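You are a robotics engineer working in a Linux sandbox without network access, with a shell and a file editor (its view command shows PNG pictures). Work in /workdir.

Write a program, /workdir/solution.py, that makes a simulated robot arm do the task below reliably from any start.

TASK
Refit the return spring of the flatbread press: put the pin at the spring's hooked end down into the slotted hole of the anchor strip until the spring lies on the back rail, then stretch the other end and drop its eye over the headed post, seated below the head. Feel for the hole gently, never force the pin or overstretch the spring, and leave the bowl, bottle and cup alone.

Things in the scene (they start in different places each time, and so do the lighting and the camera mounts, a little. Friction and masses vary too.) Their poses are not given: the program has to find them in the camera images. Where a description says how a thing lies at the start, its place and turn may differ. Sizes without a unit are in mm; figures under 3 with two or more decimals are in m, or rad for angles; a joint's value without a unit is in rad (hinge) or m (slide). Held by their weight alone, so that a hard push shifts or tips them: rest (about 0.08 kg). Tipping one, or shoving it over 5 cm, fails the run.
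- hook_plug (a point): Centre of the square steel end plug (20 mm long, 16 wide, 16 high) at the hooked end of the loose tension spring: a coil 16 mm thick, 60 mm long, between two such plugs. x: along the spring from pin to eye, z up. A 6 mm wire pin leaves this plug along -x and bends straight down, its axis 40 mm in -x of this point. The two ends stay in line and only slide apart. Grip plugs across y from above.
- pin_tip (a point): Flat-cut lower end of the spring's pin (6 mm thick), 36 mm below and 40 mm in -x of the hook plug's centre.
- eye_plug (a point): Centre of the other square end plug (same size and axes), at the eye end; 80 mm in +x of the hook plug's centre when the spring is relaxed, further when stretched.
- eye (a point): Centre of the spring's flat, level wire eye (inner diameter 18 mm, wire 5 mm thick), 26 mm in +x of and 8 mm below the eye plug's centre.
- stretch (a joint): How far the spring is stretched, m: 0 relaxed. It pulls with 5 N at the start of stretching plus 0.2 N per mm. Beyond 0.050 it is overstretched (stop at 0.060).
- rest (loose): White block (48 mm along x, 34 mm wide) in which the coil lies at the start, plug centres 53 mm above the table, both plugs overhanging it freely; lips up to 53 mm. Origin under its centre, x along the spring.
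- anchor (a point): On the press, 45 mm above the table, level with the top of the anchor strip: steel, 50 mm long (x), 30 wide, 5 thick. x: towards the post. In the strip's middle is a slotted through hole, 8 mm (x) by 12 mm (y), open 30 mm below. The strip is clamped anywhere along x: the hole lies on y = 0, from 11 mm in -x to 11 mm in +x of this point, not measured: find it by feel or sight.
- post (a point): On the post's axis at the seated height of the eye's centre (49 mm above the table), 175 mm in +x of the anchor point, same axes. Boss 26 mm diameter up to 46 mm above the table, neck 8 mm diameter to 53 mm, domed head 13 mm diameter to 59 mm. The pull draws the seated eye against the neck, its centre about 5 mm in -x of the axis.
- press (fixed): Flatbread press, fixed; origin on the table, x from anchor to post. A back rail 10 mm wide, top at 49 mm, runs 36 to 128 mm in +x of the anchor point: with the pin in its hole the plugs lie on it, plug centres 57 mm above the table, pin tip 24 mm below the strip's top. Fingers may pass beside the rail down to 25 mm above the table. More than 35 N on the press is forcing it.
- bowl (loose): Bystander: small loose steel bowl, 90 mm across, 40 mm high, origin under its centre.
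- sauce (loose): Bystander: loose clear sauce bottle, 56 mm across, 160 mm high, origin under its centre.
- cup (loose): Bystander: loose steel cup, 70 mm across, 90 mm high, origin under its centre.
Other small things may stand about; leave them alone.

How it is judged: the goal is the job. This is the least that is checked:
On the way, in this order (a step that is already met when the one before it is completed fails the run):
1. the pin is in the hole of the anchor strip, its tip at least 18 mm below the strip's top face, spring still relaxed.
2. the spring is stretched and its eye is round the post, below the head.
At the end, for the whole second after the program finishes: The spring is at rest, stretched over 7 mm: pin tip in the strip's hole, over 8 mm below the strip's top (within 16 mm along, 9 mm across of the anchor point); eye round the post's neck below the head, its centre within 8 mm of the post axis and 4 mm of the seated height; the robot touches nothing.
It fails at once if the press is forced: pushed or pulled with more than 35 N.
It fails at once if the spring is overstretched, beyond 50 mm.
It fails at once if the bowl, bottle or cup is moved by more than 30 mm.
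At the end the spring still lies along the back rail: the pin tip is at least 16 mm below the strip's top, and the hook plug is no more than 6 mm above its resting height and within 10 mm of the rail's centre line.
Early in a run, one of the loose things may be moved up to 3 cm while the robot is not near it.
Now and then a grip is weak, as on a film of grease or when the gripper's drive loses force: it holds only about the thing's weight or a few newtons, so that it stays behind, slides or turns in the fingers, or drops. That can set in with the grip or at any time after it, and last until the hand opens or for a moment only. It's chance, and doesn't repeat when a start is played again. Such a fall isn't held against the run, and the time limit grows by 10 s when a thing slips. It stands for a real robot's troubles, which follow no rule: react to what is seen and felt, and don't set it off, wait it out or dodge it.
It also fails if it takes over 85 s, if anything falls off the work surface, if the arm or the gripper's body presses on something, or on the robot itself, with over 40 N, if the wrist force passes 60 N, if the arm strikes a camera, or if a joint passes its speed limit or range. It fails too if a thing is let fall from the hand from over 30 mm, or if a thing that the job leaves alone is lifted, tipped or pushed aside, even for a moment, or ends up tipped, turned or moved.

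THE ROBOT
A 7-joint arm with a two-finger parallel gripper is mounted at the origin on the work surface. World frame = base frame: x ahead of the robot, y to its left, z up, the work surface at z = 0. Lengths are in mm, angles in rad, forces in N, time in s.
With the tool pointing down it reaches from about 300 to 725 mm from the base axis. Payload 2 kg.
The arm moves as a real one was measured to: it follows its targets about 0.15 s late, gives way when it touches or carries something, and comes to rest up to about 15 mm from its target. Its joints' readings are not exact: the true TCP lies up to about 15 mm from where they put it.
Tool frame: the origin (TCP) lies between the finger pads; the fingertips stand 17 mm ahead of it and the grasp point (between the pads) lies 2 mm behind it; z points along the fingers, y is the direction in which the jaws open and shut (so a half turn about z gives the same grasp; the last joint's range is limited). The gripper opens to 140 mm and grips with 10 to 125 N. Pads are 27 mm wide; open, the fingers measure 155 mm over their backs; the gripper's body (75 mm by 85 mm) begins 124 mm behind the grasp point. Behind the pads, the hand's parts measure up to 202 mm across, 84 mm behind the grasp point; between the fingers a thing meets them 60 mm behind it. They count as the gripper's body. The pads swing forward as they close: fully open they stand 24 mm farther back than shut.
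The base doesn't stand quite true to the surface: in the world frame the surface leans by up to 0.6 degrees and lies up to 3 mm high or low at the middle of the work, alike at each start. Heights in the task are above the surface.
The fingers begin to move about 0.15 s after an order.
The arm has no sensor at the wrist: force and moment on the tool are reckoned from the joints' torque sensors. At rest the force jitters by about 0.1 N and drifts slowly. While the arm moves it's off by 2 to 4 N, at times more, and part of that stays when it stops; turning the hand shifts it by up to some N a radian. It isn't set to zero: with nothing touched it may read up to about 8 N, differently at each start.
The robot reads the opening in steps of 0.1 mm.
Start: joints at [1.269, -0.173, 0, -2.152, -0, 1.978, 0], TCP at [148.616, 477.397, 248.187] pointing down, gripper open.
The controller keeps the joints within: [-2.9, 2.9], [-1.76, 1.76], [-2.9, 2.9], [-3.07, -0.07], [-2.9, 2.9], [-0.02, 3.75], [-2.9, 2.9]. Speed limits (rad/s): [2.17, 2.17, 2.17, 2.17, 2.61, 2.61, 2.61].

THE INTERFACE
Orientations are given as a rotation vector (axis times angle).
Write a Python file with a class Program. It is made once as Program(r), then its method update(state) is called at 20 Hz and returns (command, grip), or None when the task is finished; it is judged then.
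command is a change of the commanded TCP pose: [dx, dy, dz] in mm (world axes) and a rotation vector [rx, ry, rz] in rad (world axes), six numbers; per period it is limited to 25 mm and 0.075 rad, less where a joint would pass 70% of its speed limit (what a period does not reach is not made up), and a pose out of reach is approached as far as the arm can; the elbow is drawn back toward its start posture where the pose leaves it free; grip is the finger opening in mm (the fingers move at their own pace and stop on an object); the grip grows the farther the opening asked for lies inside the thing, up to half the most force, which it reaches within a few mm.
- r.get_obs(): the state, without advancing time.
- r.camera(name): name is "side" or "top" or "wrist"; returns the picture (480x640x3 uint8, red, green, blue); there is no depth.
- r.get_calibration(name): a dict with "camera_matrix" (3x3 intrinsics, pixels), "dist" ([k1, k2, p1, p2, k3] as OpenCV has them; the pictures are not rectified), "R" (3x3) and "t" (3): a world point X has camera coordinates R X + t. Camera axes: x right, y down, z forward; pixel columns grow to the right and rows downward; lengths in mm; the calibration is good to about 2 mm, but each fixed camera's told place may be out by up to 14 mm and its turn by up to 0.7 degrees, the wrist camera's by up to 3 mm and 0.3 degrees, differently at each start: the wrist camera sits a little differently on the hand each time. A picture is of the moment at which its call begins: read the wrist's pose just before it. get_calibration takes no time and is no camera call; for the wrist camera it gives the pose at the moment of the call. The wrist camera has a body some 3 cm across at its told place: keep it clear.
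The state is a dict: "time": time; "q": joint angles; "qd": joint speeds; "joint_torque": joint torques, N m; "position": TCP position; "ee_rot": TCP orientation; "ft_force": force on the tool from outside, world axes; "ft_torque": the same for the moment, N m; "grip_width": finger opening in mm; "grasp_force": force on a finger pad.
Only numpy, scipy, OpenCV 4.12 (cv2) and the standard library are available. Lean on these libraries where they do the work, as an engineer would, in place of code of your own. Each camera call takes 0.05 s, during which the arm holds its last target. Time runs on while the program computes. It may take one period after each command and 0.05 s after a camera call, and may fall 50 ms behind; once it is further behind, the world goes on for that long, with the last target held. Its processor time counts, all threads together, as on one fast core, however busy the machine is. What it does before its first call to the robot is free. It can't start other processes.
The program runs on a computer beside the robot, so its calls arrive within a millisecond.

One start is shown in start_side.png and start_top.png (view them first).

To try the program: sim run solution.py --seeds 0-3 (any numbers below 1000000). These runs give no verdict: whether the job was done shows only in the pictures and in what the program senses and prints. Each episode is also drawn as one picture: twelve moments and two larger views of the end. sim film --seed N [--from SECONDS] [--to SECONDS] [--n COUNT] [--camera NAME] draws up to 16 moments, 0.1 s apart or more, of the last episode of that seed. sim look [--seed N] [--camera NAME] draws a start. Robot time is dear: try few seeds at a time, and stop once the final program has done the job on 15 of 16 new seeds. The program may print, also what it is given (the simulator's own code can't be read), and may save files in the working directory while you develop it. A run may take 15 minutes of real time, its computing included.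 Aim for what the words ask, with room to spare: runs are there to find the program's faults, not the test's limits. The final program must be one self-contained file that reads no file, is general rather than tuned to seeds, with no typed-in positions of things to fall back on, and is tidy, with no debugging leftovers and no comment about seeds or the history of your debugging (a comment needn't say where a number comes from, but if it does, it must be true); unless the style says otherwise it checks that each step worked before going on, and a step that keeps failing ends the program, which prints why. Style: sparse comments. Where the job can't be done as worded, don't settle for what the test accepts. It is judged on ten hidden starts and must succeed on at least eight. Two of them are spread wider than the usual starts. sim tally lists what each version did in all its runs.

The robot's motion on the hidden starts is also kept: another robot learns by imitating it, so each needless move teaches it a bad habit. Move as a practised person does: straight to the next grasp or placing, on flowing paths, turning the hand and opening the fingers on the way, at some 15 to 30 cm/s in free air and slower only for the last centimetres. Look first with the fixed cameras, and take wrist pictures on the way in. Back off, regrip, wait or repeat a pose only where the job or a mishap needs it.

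View /workdir/start_side.png

View /workdir/start_top.png

```bash
cd /workdir; ls -la; sim --help; sim run --help; sim look --help; sim film --help; nproc; python3 -c "import cv2,scipy;print(cv2.__version__,scipy.__version__)"
```

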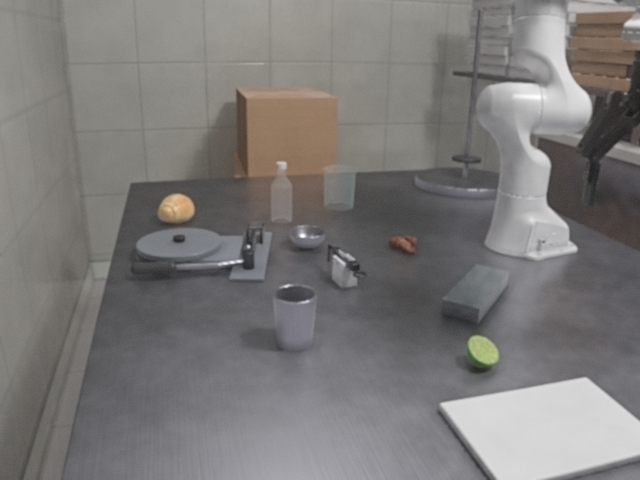

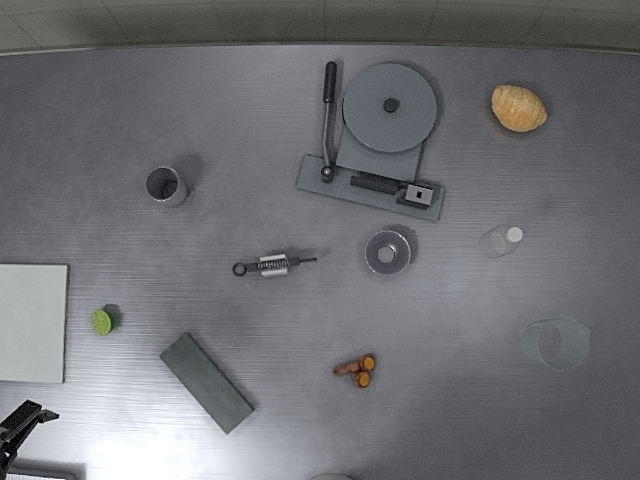

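```text
total 744
drwxr-xr-x  3 agent agent   4096 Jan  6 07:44 .
drwxr-xr-x 23 root  root    4096 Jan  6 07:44 ..
drwxr-xr-x  2 agent agent   4096 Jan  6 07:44 pics
-rw-r--r--  1 agent agent 348185 Jan  1  1970 start_side.png
-rw-r--r--  1 agent agent 397205 Jan  1  1970 start_top.png
usage: sim [-h] {run,look,film,tally} ...

positional arguments:
  {run,look,film,tally}

options:
  -h, --help            show this help message and exit
usage: sim run [-h] [--seeds SEEDS] [--film] program

positional arguments:
  program

options:
  -h, --help     show this help message and exit
  --seeds SEEDS
  --film
usage: sim look [-h] [--seed SEED] [--camera CAMERA]

options:
  -h, --help       show this help message and exit
  --seed SEED
  --camera CAMERA
usage: sim film [-h] [--seed SEED] [--from START] [--to STOP] [--n N]
                [--camera CAMERA]

options:
  -h, --help       show this help message and exit
  --seed SEED
  --from START
  --to STOP
  --n N
  --camera CAMERA
4
4.12.0 1.16.1
```

```bash
cd /workdir; sim tally; for s in 0 1 2 3 4 5; do sim look --seed $s --camera top; done; sim look --seed 0 --camera wrist; ls pics; python3 -c "
import cv2
a=cv2.imread('start_top.png');cv2.imwrite('/tmp/z.png',cv2.resize(a[40:300,210:470],None,fx=4,fy=4,interpolation=cv2.INTER_CUBIC))"
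```

View /tmp/z.png

```text
no runs yet
picture: /workdir/pics/look_1.png
picture: /workdir/pics/look_2.png
picture: /workdir/pics/look_3.png
picture: /workdir/pics/look_4.png
picture: /workdir/pics/look_5.png
picture: /workdir/pics/look_6.png
picture: /workdir/pics/look_7.png
look_1.png
look_2.png
look_3.png
look_4.png
look_5.png
look_6.png
look_7.png
```

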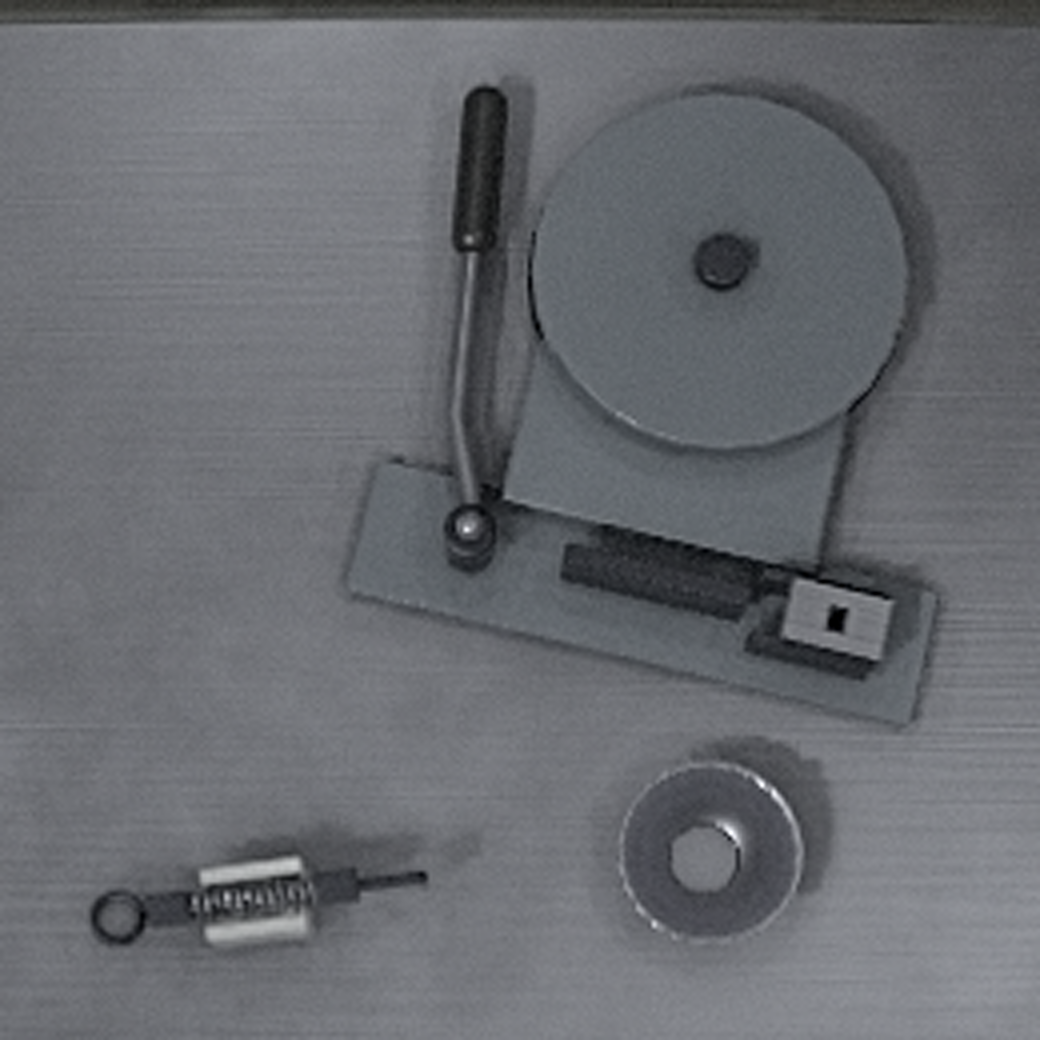

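```bash
cd /workdir; python3 -c "
import cv2,numpy as np
L=[cv2.imread(f'pics/look_{i}.png') for i in range(1,7)]
print([l.shape for l in L])
cv2.imwrite('/tmp/z.png',np.vstack([np.hstack(L[:3]),np.hstack(L[3:])]))"
```

View /tmp/z.png

View /workdir/pics/look_7.png

```text
[(480, 640, 3), (480, 640, 3), (480, 640, 3), (480, 640, 3), (480, 640, 3), (480, 640, 3)]
```

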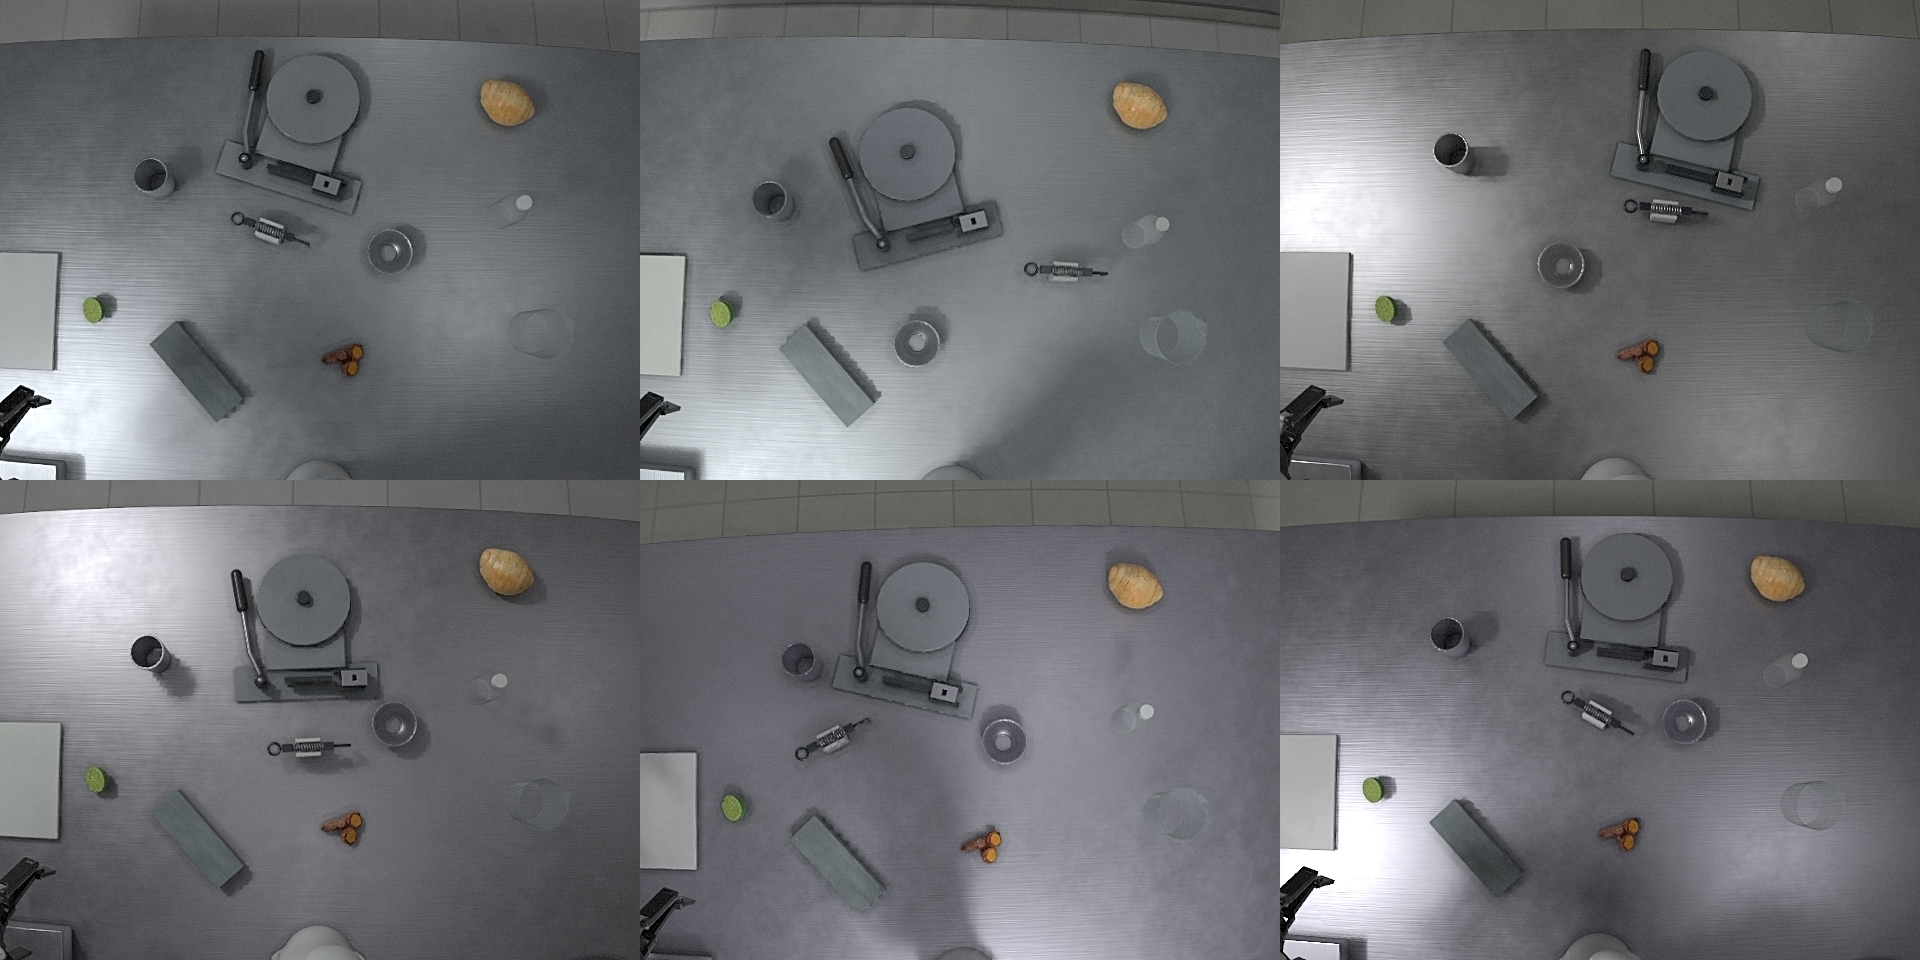

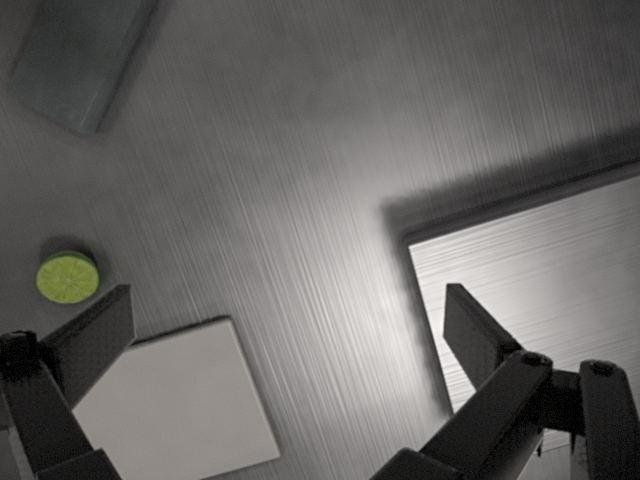

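```bash
cd /workdir; mkdir -p dev data; cat > dev/cap.py <<'E'
import numpy as np, pickle, time, os
class Program:
    def __init__(s,r): s.r=r
    def update(s,st):
        d={'st':st}
        for n in ('top','side','wrist'):
            d[n]=(s.r.get_calibration(n),s.r.camera(n))
        k=len([f for f in os.listdir('/workdir/data') if f.startswith('s')])
        pickle.dump(d,open(f'/workdir/data/s{int(abs(d["top"][0]["t"][0])*1000)}.pkl','wb'))
        print(int(abs(d["top"][0]["t"][0])*1000),st)
        for n in ('top','side','wrist'):
            c=d[n][0];print(n,c,-np.array(c['R']).T@c['t'])
        return None
E
time sim run dev/cap.py --seeds 0-1; ls data
```

```text
seed 0: ran (1.45 s)
  peaks (forces smoothed over 0.04 s; joint_speed as a share of its limit): {'wrist_N': 0.04, 'joint_speed': 0.0}
  printed:
    18092 {'time': 0.0, 'q': array([ 1.26898951e+00, -1.71741040e-01,  7.05641156e-05, -2.15122965e+00,
           -1.86125540e-07,  1.97834680e+00,  1.98915122e-05]), 'qd': array([-0.00076733, -0.00045969, -0.00067826, -0.00030479,  0.00033301,
            0.00083311,  0.00027821]), 'joint_torque': array([  0.45378492, -27.25850853,   0.27645337,  24.46392408,
             0.9570804 ,   2.23035294,  -0.14062344]), 'position': array([148.60913485, 477.4695376 , 247.58416347]), 'ee_rot': array([ 2.52954894e+00,  1.86189961e+00, -1.43272370e-03]), 'ft_force': array([ 1.60761503,  1.55786736, -2.51170228]), 'ft_torque': array([ 0.20163116, -0.38964909, -0.11439981]), 'grasp_force': 0.0, 'grip_width': 139.95499999999998}
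    top {'camera_matrix': array([[607.3407363 ,   0.        , 311.75064662],
           [  0.        , 607.3407363 , 240.14487746],
           [  0.        ,   0.        ,   1.        ]]), 'dist': array([-0.17303159,  0.        ,  0.        ,  0.        ,  0.        ]), 'R': array([[ 0.00533559, -0.99994162, -0.00939564],
           [-0.99379182, -0.00425816, -0.11117413],
           [ 0.11112763,  0.00993049, -0.99375653]]), 't': array([  18.09215561,  506.47971503, 1164.54437744])} [ 373.82580608    8.68327088 1213.7510051 ]
    side {'camera_matrix': array([[550.44775733,   0.        , 317.57863616],
           [  0.        , 550.44775733, 243.49544293],
           [  0.        ,   0.        ,   1.        ]]), 'dist': array([-0.09380847,  0.        ,  0.        ,  0.        ,  0.        ]), 'R': array([[-0.96850566,  0.24888995,  0.00711161],
           [ 0.08178395,  0.3449633 , -0.93504637],
           [-0.23517689, -0.90501609, -0.35445411]]), 't': array([ 483.36514415,    4.24029778, 1306.85261839])} [ 775.13662138 1060.95516819  463.74665304]
    wrist {'camera_matrix': array([[469.67529007,   0.        , 319.05654611],
           [  0.        , 469.67529007, 243.28180411],
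           [  0.        ,   0.        ,   1.        ]]), 'dist': array([-0.03835969,  0.        ,  0.        ,  0.        ,  0.        ]), 'R': array([[-9.54593189e-01,  2.97910953e-01,  9.52355704e-04],
           [ 2.90339707e-01,  9.29607016e-01,  2.27010244e-01],
           [ 6.67435216e-02,  2.16978939e-01, -9.73891905e-01]]), 't': array([ -15.31408854, -516.4724683 ,  346.98857193])} [112.17450122 409.38945238 455.1884867 ]
seed 1: ran (1.45 s)
  peaks (forces smoothed over 0.04 s; joint_speed as a share of its limit): {'wrist_N': 0.04, 'joint_speed': 0.0}
  printed:
    13002 {'time': 0.0, 'q': array([ 1.26900235e+00, -1.71729274e-01,  5.26585390e-05, -2.15124243e+00,
            3.44082540e-06,  1.97838076e+00, -5.48634720e-06]), 'qd': array([-0.00066188, -0.00019189,  0.00069748,  0.00031902,  0.00042353,
            0.00028576,  0.0004848 ]), 'joint_torque': array([  0.21085779, -26.09650926,   0.09383052,  24.91116852,
             0.68627836,   3.00254268,  -0.13640041]), 'position': array([148.61174915, 477.47405019, 247.57521293]), 'ee_rot': array([ 2.52953978e+00,  1.86193019e+00, -1.42678662e-03]), 'ft_force': array([-0.19125237, -2.57743316, -0.67714701]), 'ft_torque': array([-0.11339296,  0.02313874, -0.1001883 ]), 'grasp_force': 0.0, 'grip_width': 139.95499999999998}
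    top {'camera_matrix': array([[607.3407363 ,   0.        , 311.75064662],
           [  0.        , 607.3407363 , 240.14487746],
           [  0.        ,   0.        ,   1.        ]]), 'dist': array([-0.17303159,  0.        ,  0.        ,  0.        ,  0.        ]), 'R': array([[ 0.01462997, -0.99982108,  0.01199037],
           [-0.99317074, -0.01591874, -0.11557886],
           [ 0.11574905, -0.01021756, -0.99322594]]), 't': array([  13.00276775,  498.73225354, 1139.75711891])} [ 363.21024405   32.58517198 1189.52332806]
    side {'camera_matrix': array([[550.44775733,   0.        , 317.57863616],
           [  0.        , 550.44775733, 243.49544293],
           [  0.        ,   0.        ,   1.        ]]), 'dist': array([-0.09380847,  0.        ,  0.        ,  0.        ,  0.        ]), 'R': array([[-0.9591727 ,  0.28277336,  0.00519148],
           [ 0.09055562,  0.32445264, -0.94155731],
           [-0.26793171, -0.90264595, -0.33681283]]), 't': array([ 458.0514695 ,   18.69576476, 1321.86557179])} [ 791.82716587 1057.58596648  460.44644975]
    wrist {'camera_matrix': array([[469.67529007,   0.        , 319.05654611],
           [  0.        , 469.67529007, 243.28180411],
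           [  0.        ,   0.        ,   1.        ]]), 'dist': array([-0.03835969,  0.        ,  0.        ,  0.        ,  0.        ]), 'R': array([[-9.54593189e-01,  2.97910953e-01,  9.52355704e-04],
           [ 2.90339707e-01,  9.29607016e-01,  2.27010244e-01],
           [ 6.67435216e-02,  2.16978939e-01, -9.73891905e-01]]), 't': array([ -15.31606033, -516.47275849,  346.9888984 ])} [112.17268143 409.39023873 455.1888724 ]
2 run
s13002.pkl
s18092.pkl

real	0m2.593s
user	0m0.016s
sys	0m0.012s
```

```bash
cd /workdir; cat > dev/u.py <<'E'
import numpy as np, cv2, pickle
def proj(c,X):
    X=np.asarray(X,float);P=X@np.array(c['R']).T+c['t'];u=P[...,:2]/P[...,2:];r2=(u**2).sum(-1,keepdims=True)
    K=c['camera_matrix'];return u*(1+c['dist'][0]*r2)*K[0,0]+K[:2,2]
def back(c,uv,z):
    n=cv2.undistortPoints(np.array(uv,float).reshape(-1,1,2),c['camera_matrix'],c['dist']).reshape(-1,2)
    d=np.c_[n,np.ones(len(n))]@c['R'];o=-c['R'].T@c['t'];return o+d*((z-o[2])/d[:,2])[:,None]
def rect(c,img,o,yaw,z,xr,yr,s):
    xs=np.arange(*xr,s);ys=np.arange(yr[1],yr[0],-s);X,Y=np.meshgrid(xs,ys)
    W=np.stack([o[0]+np.cos(yaw)*X-np.sin(yaw)*Y,o[1]+np.sin(yaw)*X+np.cos(yaw)*Y,X*0+z],-1)
    m=proj(c,W).astype('f4');return cv2.remap(img,m[...,0],m[...,1],cv2.INTER_CUBIC)
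E
python3 -c "
import sys;sys.path.insert(0,'dev')
from u import *
d=pickle.load(open('data/s18092.pkl','rb'));c,im=d['top']
print(back(c,[[327,184],[244,158],[237,218],[308,244],[269,231]],50))
"
```

```text
[[614.31122663  -8.85194886  50.        ]
 [666.27927143 154.70071046  50.        ]
 [546.65695209 165.86005446  50.        ]
 [496.45737408  27.50018375  50.        ]
 [521.40938788 103.11000162  50.        ]]
```

```bash
cd /workdir; cat > dev/ex.py <<'E'
import numpy as np, pickle
from scipy.spatial.transform import Rotation as Ro
def down(y): return Ro.from_euler('z',y)*Ro.from_euler('x',np.pi)
class Program:
    def __init__(s,r):
        s.r=r;s.g=s.run();s.log=[];s.pics=[];s.grip=140
    def update(s,st):
        s.st=st
        if not s.log: s.p=st['position'].copy();s.R=Ro.from_rotvec(st['ee_rot'])
        s.log.append((st,s.p.copy(),s.R.as_rotvec()))
        return next(s.g,None)
    def go(s,p,R,T):
        p0=s.p.copy();R0=s.R;dr=(R*R0.inv()).as_rotvec();n=int(T*20)
        for i in range(1,n+1):
            u=i/n;u=u**3*(10-15*u+6*u*u);q=p0+(np.array(p)-p0)*u;Q=Ro.from_rotvec(dr*u)*R0
            c=np.r_[q-s.p,(Q*s.R.inv()).as_rotvec()];s.p=q;s.R=Q;yield c,s.grip
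    def wait(s,T):
        for i in range(int(T*20)): yield np.zeros(6),s.grip
    def pic(s):
        st=s.r.get_obs();c=s.r.get_calibration('wrist');s.pics.append((st,c,s.r.camera('wrist')))
        print(st['time'],s.p.round(1),(st['position']-s.p).round(1),np.degrees((Ro.from_rotvec(st['ee_rot'])*s.R.inv()).as_rotvec()).round(2),st['ft_force'].round(1),st['grip_width'])
    def run(s):
        ys=np.arctan2(138.4,50.2);yp=np.arctan2(163.5,52)
        s.grip=45
        yield from s.go([510,70,180],down(ys),2.2);s.pic()
        yield from s.wait(1);s.pic()
        yield from s.go([510,70,110],down(ys),.8);yield from s.wait(.8);s.pic()
        yield from s.go([626,30,170],down(yp),1.2);yield from s.wait(.8);s.pic()
        yield from s.go([626,30,110],down(yp),.8);yield from s.wait(.8);s.pic()
        yield from s.go([655,120,110],down(yp),1);yield from s.wait(.8);s.pic()
        s.grip=16
        yield from s.go([670,190,110],down(yp),1);yield from s.wait(.8);s.pic()
        for d in ([0,0,1],[0,0,-1],[1,0,0],[0,1,0]):
            yield from s.go(s.p+np.array(d)*6,down(yp),1);print(d,s.st['position']-s.p)
        pickle.dump((s.log,s.pics),open('/workdir/data/ex0.pkl','wb'))
E
sim run dev/ex.py --seeds 0; python3 -c "
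import pickle,cv2,numpy as np
l,p=pickle.load(open('data/ex0.pkl','rb'));L=[x[2][...,::-1] for x in p]
cv2.imwrite('/tmp/z.png',np.vstack([np.hstack(L[1:4]),np.hstack(L[4:])]))"
```

View /tmp/z.png

```text
seed 0: ran (17.65 s)
  peaks (forces smoothed over 0.04 s; joint_speed as a share of its limit): {'wrist_N': 1.52, 'joint_speed': 0.34}
  printed:
    2.2 [510.  70. 180.] [-7.9 -3.4 -0.8] [-0.58  0.41 -0.72] [ 1.1  2.5 -3. ] 44.964999999999996
    3.25 [510.  70. 180.] [-5.8 -2.6 -0. ] [-0.65  0.31 -0.63] [ 2.3  1.5 -3.6] 44.964999999999996
    4.9 [510.  70. 110.] [-4.6 -3.3 -2.6] [-1.02  1.21 -0.59] [ 0.8  1.6 -3.7] 44.964999999999996
    6.95 [626.  30. 170.] [ 1.2 -0.6 -2.3] [-0.3  -1.03 -0.72] [ 0.1  2.4 -2.5] 44.964999999999996
    8.6 [626.  30. 110.] [-4.3  0.5 -3. ] [-0.02  1.34 -0.7 ] [ 1.   1.3 -2.1] 44.964999999999996
    10.45 [655. 120. 110.] [-0.   4.8 -1.8] [ 1.28 -0.82  1.02] [ 0.9  1.  -1.7] 44.964999999999996
    12.3 [670. 190. 110.] [-0.8  4.7 -1.5] [ 1.42 -0.66  1.05] [ 1.1  2.  -3.3] 15.985
    [0, 0, 1] [ 0.59629789  5.08016002 -2.82581835]
    [0, 0, -1] [-0.78051786  4.40064224 -0.91862884]
    [1, 0, 0] [-1.91699491  3.92940787 -1.22787679]
    [0, 1, 0] [-0.82686099  3.27729258 -1.30346026]
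seed 0 drawn, picture: /workdir/pics/film_3_0.png
1 run
```

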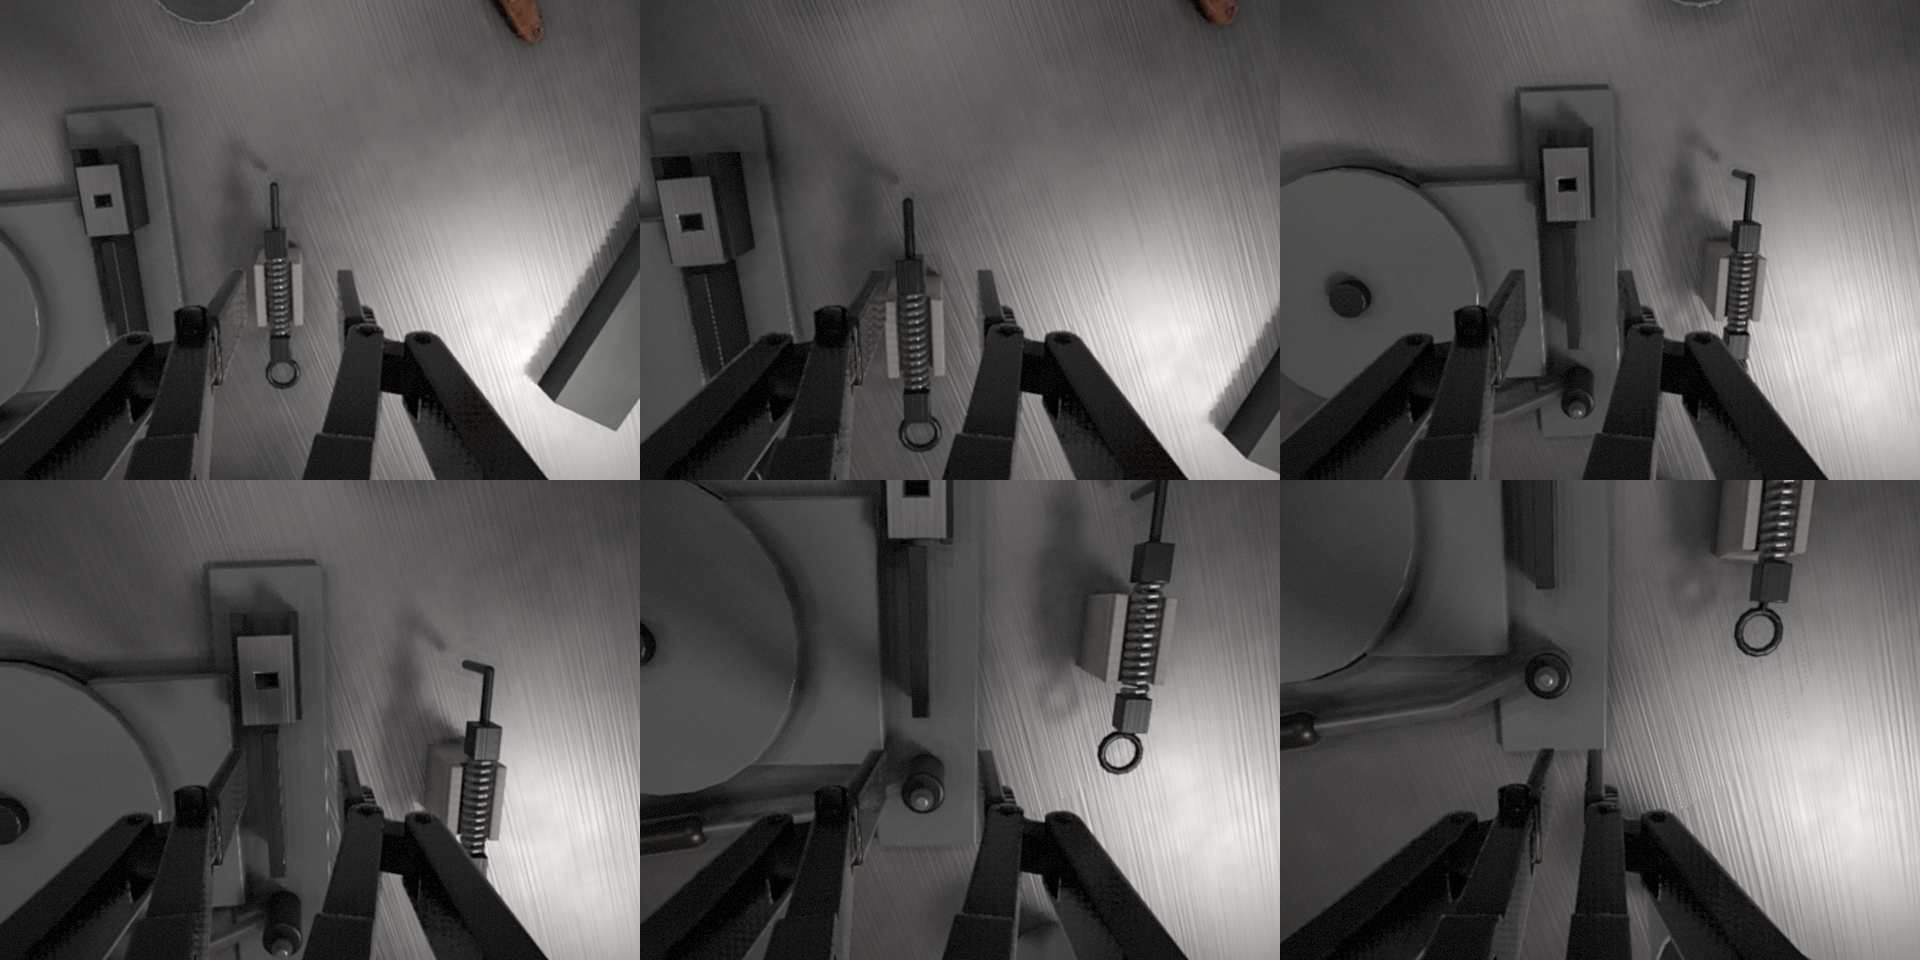

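```bash
cd /workdir; python3 -c "import matplotlib;print(matplotlib.__version__)"; python3 -c "
import pickle,cv2,numpy as np
from scipy.spatial.transform import Rotation as Ro
np.set_printoptions(suppress=True,linewidth=200)
l,p=pickle.load(open('data/ex0.pkl','rb'));L=[x[2][...,::-1] for x in p]
g=lambda a:cv2.resize((255*(a/255.)**.6).astype('u1'),None,fx=3,fy=3,interpolation=cv2.INTER_CUBIC)
cv2.imwrite('/tmp/z.png',np.hstack([g(L[2][160:480,170:370]),g(L[4][60:380,180:360]),g(L[5][30:350,200:360]),g(L[6][0:320,200:340])]))
for st,c,_ in p[:1]+p[-1:]:
  R=Ro.from_rotvec(st['ee_rot']).as_matrix();print(R.T@(-c['R'].T@c['t']-st['position']),c['R']@R)
for st,q,r in l[::3]:print('%.2f'%st['time'],q.round(1),(st['position']-q).round(1),np.degrees((Ro.from_rotvec(st['ee_rot'])*Ro.from_rotvec(r).inv()).as_rotvec()).round(2),st['ft_force'].round(1),round(st['grip_width']))
"
```

View /tmp/z.png

```text
[ -76.06457243  -14.55911705 -207.52836249] [[ 0.00075022 -0.99999927 -0.00094687]
 [ 0.9736296   0.00094645 -0.22813265]
 [ 0.22813338 -0.00075075  0.9736296 ]]
[ -76.08345533  -14.55445393 -207.52126182] [[ 0.0007777  -0.99999923 -0.0009705 ]
 [ 0.97363817  0.00097857 -0.22809595]
 [ 0.22809672 -0.00076753  0.97363818]]
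0.00 [148.6 477.5 247.6] [0. 0. 0.] [0. 0. 0.] [ 1.6  1.6 -2.5] 140
0.15 [149.6 476.3 247.4] [-1.   1.2  0.2] [0.   0.   0.01] [ 1.7  1.5 -2.6] 140
0.30 [156.  469.1 246.2] [-7.3  8.2  1.3] [-0.01  0.    0.04] [ 0.5  0.7 -2.5] 105
0.45 [170.8 452.4 243.4] [-17.3  21.    1.6] [-0.28  0.15 -0.4 ] [-1.   2.4 -3.2] 68
0.60 [195.2 424.9 238.9] [-24.9  33.2   1.3] [-0.83  0.5  -0.77] [ 0.2  2.4 -2.8] 45
0.75 [228.6 387.3 232.6] [-30.6  41.5   3.2] [-1.37  0.76 -0.97] [ 0.1  3.8 -3. ] 45
0.90 [269.  341.7 225.1] [-36.3  45.    6. ] [-1.87  1.1  -1.13] [ 0.8  3.5 -3. ] 45
1.05 [313.9 291.1 216.7] [-40.5  45.7   7.8] [-1.94  1.41 -1.29] [ 1.2  2.6 -4. ] 45
1.20 [359.9 239.2 208.1] [-42.5  44.4   8.2] [-1.47  1.52 -1.41] [ 1.7  2.5 -3.6] 45
1.35 [403.7 189.9 199.9] [-43.   41.    8.6] [-0.73  1.4  -1.45] [ 1.1  1.6 -3.8] 45
1.50 [442.1 146.6 192.7] [-43.4  35.6   8.5] [ 0.38  1.   -1.41] [ 1.1  3.3 -3. ] 45
1.65 [472.6 112.2 187. ] [-39.6  27.1   7.3] [ 0.78  0.37 -1.21] [ 2.3  2.7 -4.9] 45
1.80 [493.8  88.3 183. ] [-30.4  16.2   6.5] [ 0.2  -0.13 -0.95] [ 1.8  0.1 -3.1] 45
1.95 [505.6  75.  180.8] [-20.9   7.5   3.8] [-0.19  0.01 -0.8 ] [ 2.1  2.7 -3.6] 45
2.10 [509.7  70.4 180.1] [-12.1  -0.2   0.6] [-0.48  0.31 -0.74] [ 0.9  1.5 -3.9] 45
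2.30 [510.  70. 180.] [-6.1 -3.6 -1.3] [-0.63  0.43 -0.67] [-0.3  2.9 -2.9] 45
2.45 [510.  70. 180.] [-6.  -2.2 -0.9] [-0.63  0.39 -0.61] [ 0.5  2.2 -3.5] 45
2.60 [510.  70. 180.] [-5.8 -2.2 -0.4] [-0.62  0.34 -0.61] [ 1.4  1.7 -3.7] 45
2.75 [510.  70. 180.] [-5.7 -2.6  0.1] [-0.6   0.29 -0.62] [ 1.1  1.4 -3.7] 45
2.90 [510.  70. 180.] [-5.6 -2.5  0.2] [-0.6   0.28 -0.62] [ 1.5  1.4 -3.7] 45
3.05 [510.  70. 180.] [-5.7 -2.5  0.1] [-0.63  0.3  -0.62] [ 2.2  1.9 -3.9] 45
3.20 [510.  70. 180.] [-5.7 -2.6 -0. ] [-0.65  0.31 -0.63] [ 2.2  1.5 -3.9] 45
3.40 [510.   70.  178.9] [-5.8 -2.7  1.1] [-0.66  0.32 -0.63] [ 1.9  1.6 -3.5] 45
3.55 [510.   70.  167.4] [-6.  -2.8 11.8] [-0.68  0.4  -0.64] [ 0.8  2.6 -2.9] 45
3.70 [510.  70. 145.] [-6.7 -2.9 26.2] [-0.74  0.82 -0.65] [ 1.6  2.1 -1.3] 45
3.85 [510.   70.  122.6] [-7.3 -3.  25.5] [-0.85  1.12 -0.62] [ 0.6  1.1 -1.2] 45
4.00 [510.   70.  111.1] [-7.6 -3.5 10.9] [-1.05  1.35 -0.57] [ 0.8  3.  -3.4] 45
4.15 [510.  70. 110.] [-6.1 -3.7 -1.5] [-1.18  1.39 -0.55] [ 1.7  3.1 -3.3] 45
4.30 [510.  70. 110.] [-4.8 -3.6 -2.5] [-1.12  1.24 -0.58] [ 2.1  1.9 -3.7] 45
4.45 [510.  70. 110.] [-4.6 -3.6 -2.5] [-1.09  1.2  -0.59] [ 1.2  1.7 -4.2] 45
4.60 [510.  70. 110.] [-4.6 -3.5 -2.5] [-1.06  1.21 -0.59] [ 1.2  1.6 -3.6] 45
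4.75 [510.  70. 110.] [-4.6 -3.4 -2.6] [-1.04  1.21 -0.59] [ 0.9  1.5 -3.5] 45
4.90 [510.  70. 110.] [-4.6 -3.3 -2.6] [-1.02  1.21 -0.59] [ 0.8  1.6 -3.7] 45
5.10 [511.9  69.4 111. ] [-6.4 -2.6 -3.6] [-0.99  1.22 -0.63] [ 0.5  1.5 -3.7] 45
5.25 [522.   65.9 116.2] [-15.4   0.3  -8.2] [-0.96  1.09 -0.81] [-0.1  1.1 -4. ] 45
5.40 [541.9  59.  126.5] [-25.    3.9 -11. ] [-0.78  0.08 -1.04] [-0.1  1.7 -5.1] 45
5.55 [568.  50. 140.] [-27.9   5.8 -10.2] [-0.48 -1.68 -1.28] [ 0.3  3.9 -2.5] 45
5.70 [594.1  41.  153.5] [-27.7   4.8  -9. ] [-0.46 -2.27 -1.42] [ 1.3  2.  -4.2] 45
5.85 [614.   34.1 163.8] [-21.1   2.4  -6.6] [-0.56 -2.29 -1.36] [ 1.3  2.6 -3.4] 45
6.00 [624.1  30.6 169. ] [-10.5  -0.8  -3.6] [-0.68 -2.01 -1.16] [ 2.   2.8 -3.9] 45
6.15 [626.  30. 170.] [-1.1 -3.2 -1.6] [-0.77 -1.59 -0.92] [ 2.1  2.4 -2.4] 45
6.30 [626.  30. 170.] [ 1.5 -2.9 -2. ] [-0.77 -1.22 -0.8 ] [ 1.1  2.2 -3.4] 45
6.45 [626.  30. 170.] [ 1.1 -1.9 -2.2] [-0.66 -1.08 -0.73] [ 1.1  2.  -2.5] 45
6.60 [626.  30. 170.] [ 1.1 -1.5 -2.2] [-0.54 -1.05 -0.73] [ 0.9  1.6 -2.3] 45
6.75 [626.  30. 170.] [ 1.1 -1.2 -2.3] [-0.44 -1.04 -0.73] [ 0.8  2.5 -2.7] 45
6.90 [626.  30. 170.] [ 1.2 -0.7 -2.3] [-0.33 -1.03 -0.72] [ 0.3  2.5 -2.4] 45
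7.10 [626.  30. 169.] [ 1.2 -0.3 -1.4] [-0.21 -1.02 -0.71] [-0.   2.4 -3. ] 45
7.25 [626.   30.  159.2] [1.1 0.  8.1] [-0.14 -0.99 -0.7 ] [ 1.   2.  -3.4] 45
7.40 [626.  30. 140.] [-0.8  0.1 20.8] [-0.14 -0.39 -0.7 ] [ 1.8  1.2 -1. ] 45
7.55 [626.   30.  120.8] [-6.3 -0.6 20.8] [-0.27  1.07 -0.71] [ 1.  3. -2.] 45
7.70 [626.  30. 111.] [-6.8 -1.   8.2] [-0.38  1.49 -0.71] [ 1.5  2.3 -4. ] 45
7.85 [626.  30. 110.] [-5.6 -0.9 -2.5] [-0.4   1.52 -0.7 ] [ 1.9  1.7 -2.8] 45
8.00 [626.  30. 110.] [-4.5 -0.6 -2.9] [-0.31  1.35 -0.7 ] [ 0.9  1.6 -2.2] 45
8.15 [626.  30. 110.] [-4.4 -0.4 -2.9] [-0.23  1.33 -0.7 ] [ 1.4  2.1 -2.2] 45
8.30 [626.  30. 110.] [-4.4 -0.  -2.9] [-0.16  1.33 -0.7 ] [ 0.8  1.6 -1.8] 45
8.45 [626.  30. 110.] [-4.4  0.2 -3. ] [-0.08  1.34 -0.7 ] [ 0.6  1.6 -1.5] 45
8.60 [626.  30. 110.] [-4.3  0.5 -3. ] [-0.02  1.34 -0.7 ] [ 1.   1.3 -2.1] 45
8.80 [626.8  32.4 110. ] [-5.1 -1.6 -3.1] [ 0.06  1.34 -0.7 ] [ 1.1  1.4 -2.2] 45
8.95 [630.7  44.7 110. ] [ -8.9 -11.3  -3. ] [ 0.15  1.3  -0.5 ] [-0.3 -0.4 -2.5] 45
9.10 [637.8  66.6 110. ] [-14.9 -20.9  -1.8] [0.51 1.1  0.45] [ 0.9  0.5 -4.4] 45
9.25 [645.8  91.4 110. ] [-17.2 -22.4   1.8] [0.95 0.51 1.  ] [ 0.9  0.4 -2.2] 45
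9.40 [652.  110.7 110. ] [-14.3 -13.4   2.1] [ 1.27 -0.09  1.14] [-0.2  1.  -2.8] 45
9.55 [654.8 119.2 110. ] [-7.9 -1.7 -0.2] [ 1.35 -0.54  1.14] [-0.2  2.7 -2.7] 45
9.70 [655. 120. 110.] [-1.7  4.6 -2. ] [ 1.32 -0.83  1.06] [ 1.1  1.1 -3.3] 45
9.85 [655. 120. 110.] [ 0.   4.8 -2.2] [ 1.3  -0.86  1.02] [ 1.2  1.1 -2. ] 45
10.00 [655. 120. 110.] [ 0.1  4.8 -1.7] [ 1.29 -0.84  1.02] [ 0.4  0.3 -1.7] 45
10.15 [655. 120. 110.] [ 0.   4.8 -1.7] [ 1.29 -0.82  1.02] [ 0.8  1.  -1.5] 45
10.30 [655. 120. 110.] [-0.   4.8 -1.7] [ 1.28 -0.82  1.02] [ 0.9  0.7 -1.7] 45
10.45 [655. 120. 110.] [-0.   4.8 -1.8] [ 1.28 -0.82  1.02] [ 0.9  1.  -1.7] 45
10.65 [655.4 121.9 110. ] [-0.4  2.9 -1.7] [ 1.28 -0.82  1.02] [ 0.9  1.  -1.5] 45
10.80 [657.4 131.4 110. ] [-2.3 -6.1 -1.4] [ 1.3  -0.83  0.97] [ 0.8  0.7 -1.8] 16
10.95 [661.1 148.5 110. ] [ -5.  -14.5  -0.3] [ 1.47 -0.87  0.96] [ 1.8  0.4 -3.6] 16
11.10 [665.2 167.8 110. ] [ -6.8 -14.5   0.3] [ 1.6  -0.92  1.05] [ 0.4  0.1 -3.3] 16
11.25 [668.4 182.8 110. ] [-6.6 -8.5  0. ] [ 1.6  -0.94  1.13] [ 0.1  1.9 -2.4] 16
11.40 [669.9 189.4 110. ] [-4.2 -0.5 -0.8] [ 1.53 -0.9   1.12] [ 1.1  2.1 -2.8] 16
11.55 [670. 190. 110.] [-1.6  4.4 -1.6] [ 1.46 -0.8   1.07] [ 1.   2.8 -2.7] 16
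11.70 [670. 190. 110.] [-0.7  4.7 -1.8] [ 1.43 -0.71  1.04] [ 0.9  1.7 -2.5] 16
11.85 [670. 190. 110.] [-0.7  4.7 -1.5] [ 1.43 -0.67  1.04] [ 1.2  1.7 -2.9] 16
12.00 [670. 190. 110.] [-0.8  4.7 -1.4] [ 1.42 -0.67  1.05] [ 1.8  1.3 -3. ] 16
12.15 [670. 190. 110.] [-0.8  4.7 -1.5] [ 1.42 -0.66  1.05] [ 1.9  1.6 -3. ] 16
12.30 [670. 190. 110.] [-0.8  4.7 -1.5] [ 1.42 -0.66  1.05] [ 1.1  2.  -3.3] 16
12.50 [670.  190.  110.2] [-0.8  4.7 -1.6] [ 1.42 -0.66  1.05] [ 1.3  2.2 -3.1] 16
12.65 [670. 190. 111.] [-0.8  4.7 -2.4] [ 1.42 -0.66  1.05] [ 1.3  2.3 -3.2] 16
12.80 [670.  190.  112.4] [-0.5  4.8 -3.2] [ 1.42 -0.67  1.05] [ 2.   3.1 -3.3] 16
12.95 [670.  190.  114.1] [-0.1  4.9 -3.7] [ 1.43 -0.67  1.05] [ 1.4  1.  -2.9] 16
13.10 [670.  190.  115.4] [ 0.3  5.  -3.6] [ 1.43 -0.67  1.05] [ 1.7  2.1 -2.9] 16
13.25 [670.  190.  115.9] [ 0.5  5.1 -3.2] [ 1.42 -0.65  1.05] [ 0.6  1.3 -3.4] 16
13.40 [670. 190. 116.] [ 0.6  5.1 -2.7] [ 1.42 -0.64  1.05] [-0.4  1.1 -3. ] 16
13.55 [670.  190.  115.7] [ 0.5  5.1 -2.4] [ 1.42 -0.63  1.05] [-0.5  1.6 -3.1] 16
13.70 [670.  190.  114.6] [ 0.5  5.  -1.3] [ 1.42 -0.62  1.05] [-0.3  1.3 -3.1] 16
13.85 [670. 190. 113.] [0.4 4.9 0.2] [ 1.41 -0.61  1.05] [-0.   1.6 -2.8] 16
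14.00 [670.  190.  111.4] [0.2 4.8 1. ] [ 1.39 -0.54  1.04] [ 0.4  2.6 -2.4] 16
14.15 [670.  190.  110.3] [-0.3  4.6  0.2] [ 1.35 -0.4   1.04] [ 0.6  2.6 -2.8] 16
14.30 [670. 190. 110.] [-0.7  4.4 -0.8] [ 1.32 -0.29  1.03] [ 0.3  2.  -2.3] 16
14.45 [670.1 190.  110. ] [-0.8  4.4 -1. ] [ 1.32 -0.28  1.03] [ 0.5  1.7 -2.2] 16
14.60 [670.6 190.  110. ] [-1.4  4.3 -1. ] [ 1.31 -0.28  1.03] [ 0.6  1.6 -2.4] 16
14.75 [671.9 190.  110. ] [-2.6  4.1 -1. ] [ 1.31 -0.28  1.01] [ 0.6  1.7 -2.8] 16
14.90 [673.6 190.  110. ] [-4.1  3.7 -1. ] [ 1.29 -0.28  0.98] [ 1.   1.5 -2.5] 16
15.05 [675. 190. 110.] [-4.4  3.6 -0.8] [ 1.29 -0.37  0.95] [ 0.3  1.3 -1.9] 16
15.20 [675.8 190.  110. ] [-3.2  3.7 -0.9] [ 1.31 -0.48  0.92] [ 0.2  1.2 -1.5] 16
15.35 [676. 190. 110.] [-1.9  3.9 -1.2] [ 1.33 -0.56  0.91] [ 0.6  1.3 -2.9] 16
15.50 [676.  190.2 110. ] [-1.4  3.9 -1.4] [ 1.33 -0.58  0.9 ] [-0.2  1.1 -3. ] 16
15.65 [676. 191. 110.] [-1.2  3.1 -1.3] [ 1.34 -0.59  0.9 ] [ 0.7  1.1 -3.3] 16
15.80 [676.  192.4 110. ] [-1.1  1.8 -1.2] [ 1.34 -0.61  0.91] [ 0.7  1.6 -3.6] 16
15.95 [676.  194.1 110. ] [-1.   1.4 -1.2] [ 1.35 -0.64  1.  ] [ 0.4  2.6 -3. ] 16
16.10 [676.  195.4 110. ] [-1.   2.1 -1.2] [ 1.36 -0.67  1.09] [ 0.7  2.3 -2.9] 16
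16.25 [676.  195.9 110. ] [-0.9  3.  -1.3] [ 1.37 -0.67  1.11] [ 0.6  1.5 -1.9] 16
Traceback (most recent call last):
  File "<string>", line 1, in <module>
    import matplotlib;print(matplotlib.__version__)
    ^^^^^^^^^^^^^^^^^
ModuleNotFoundError: No module named 'matplotlib'
```

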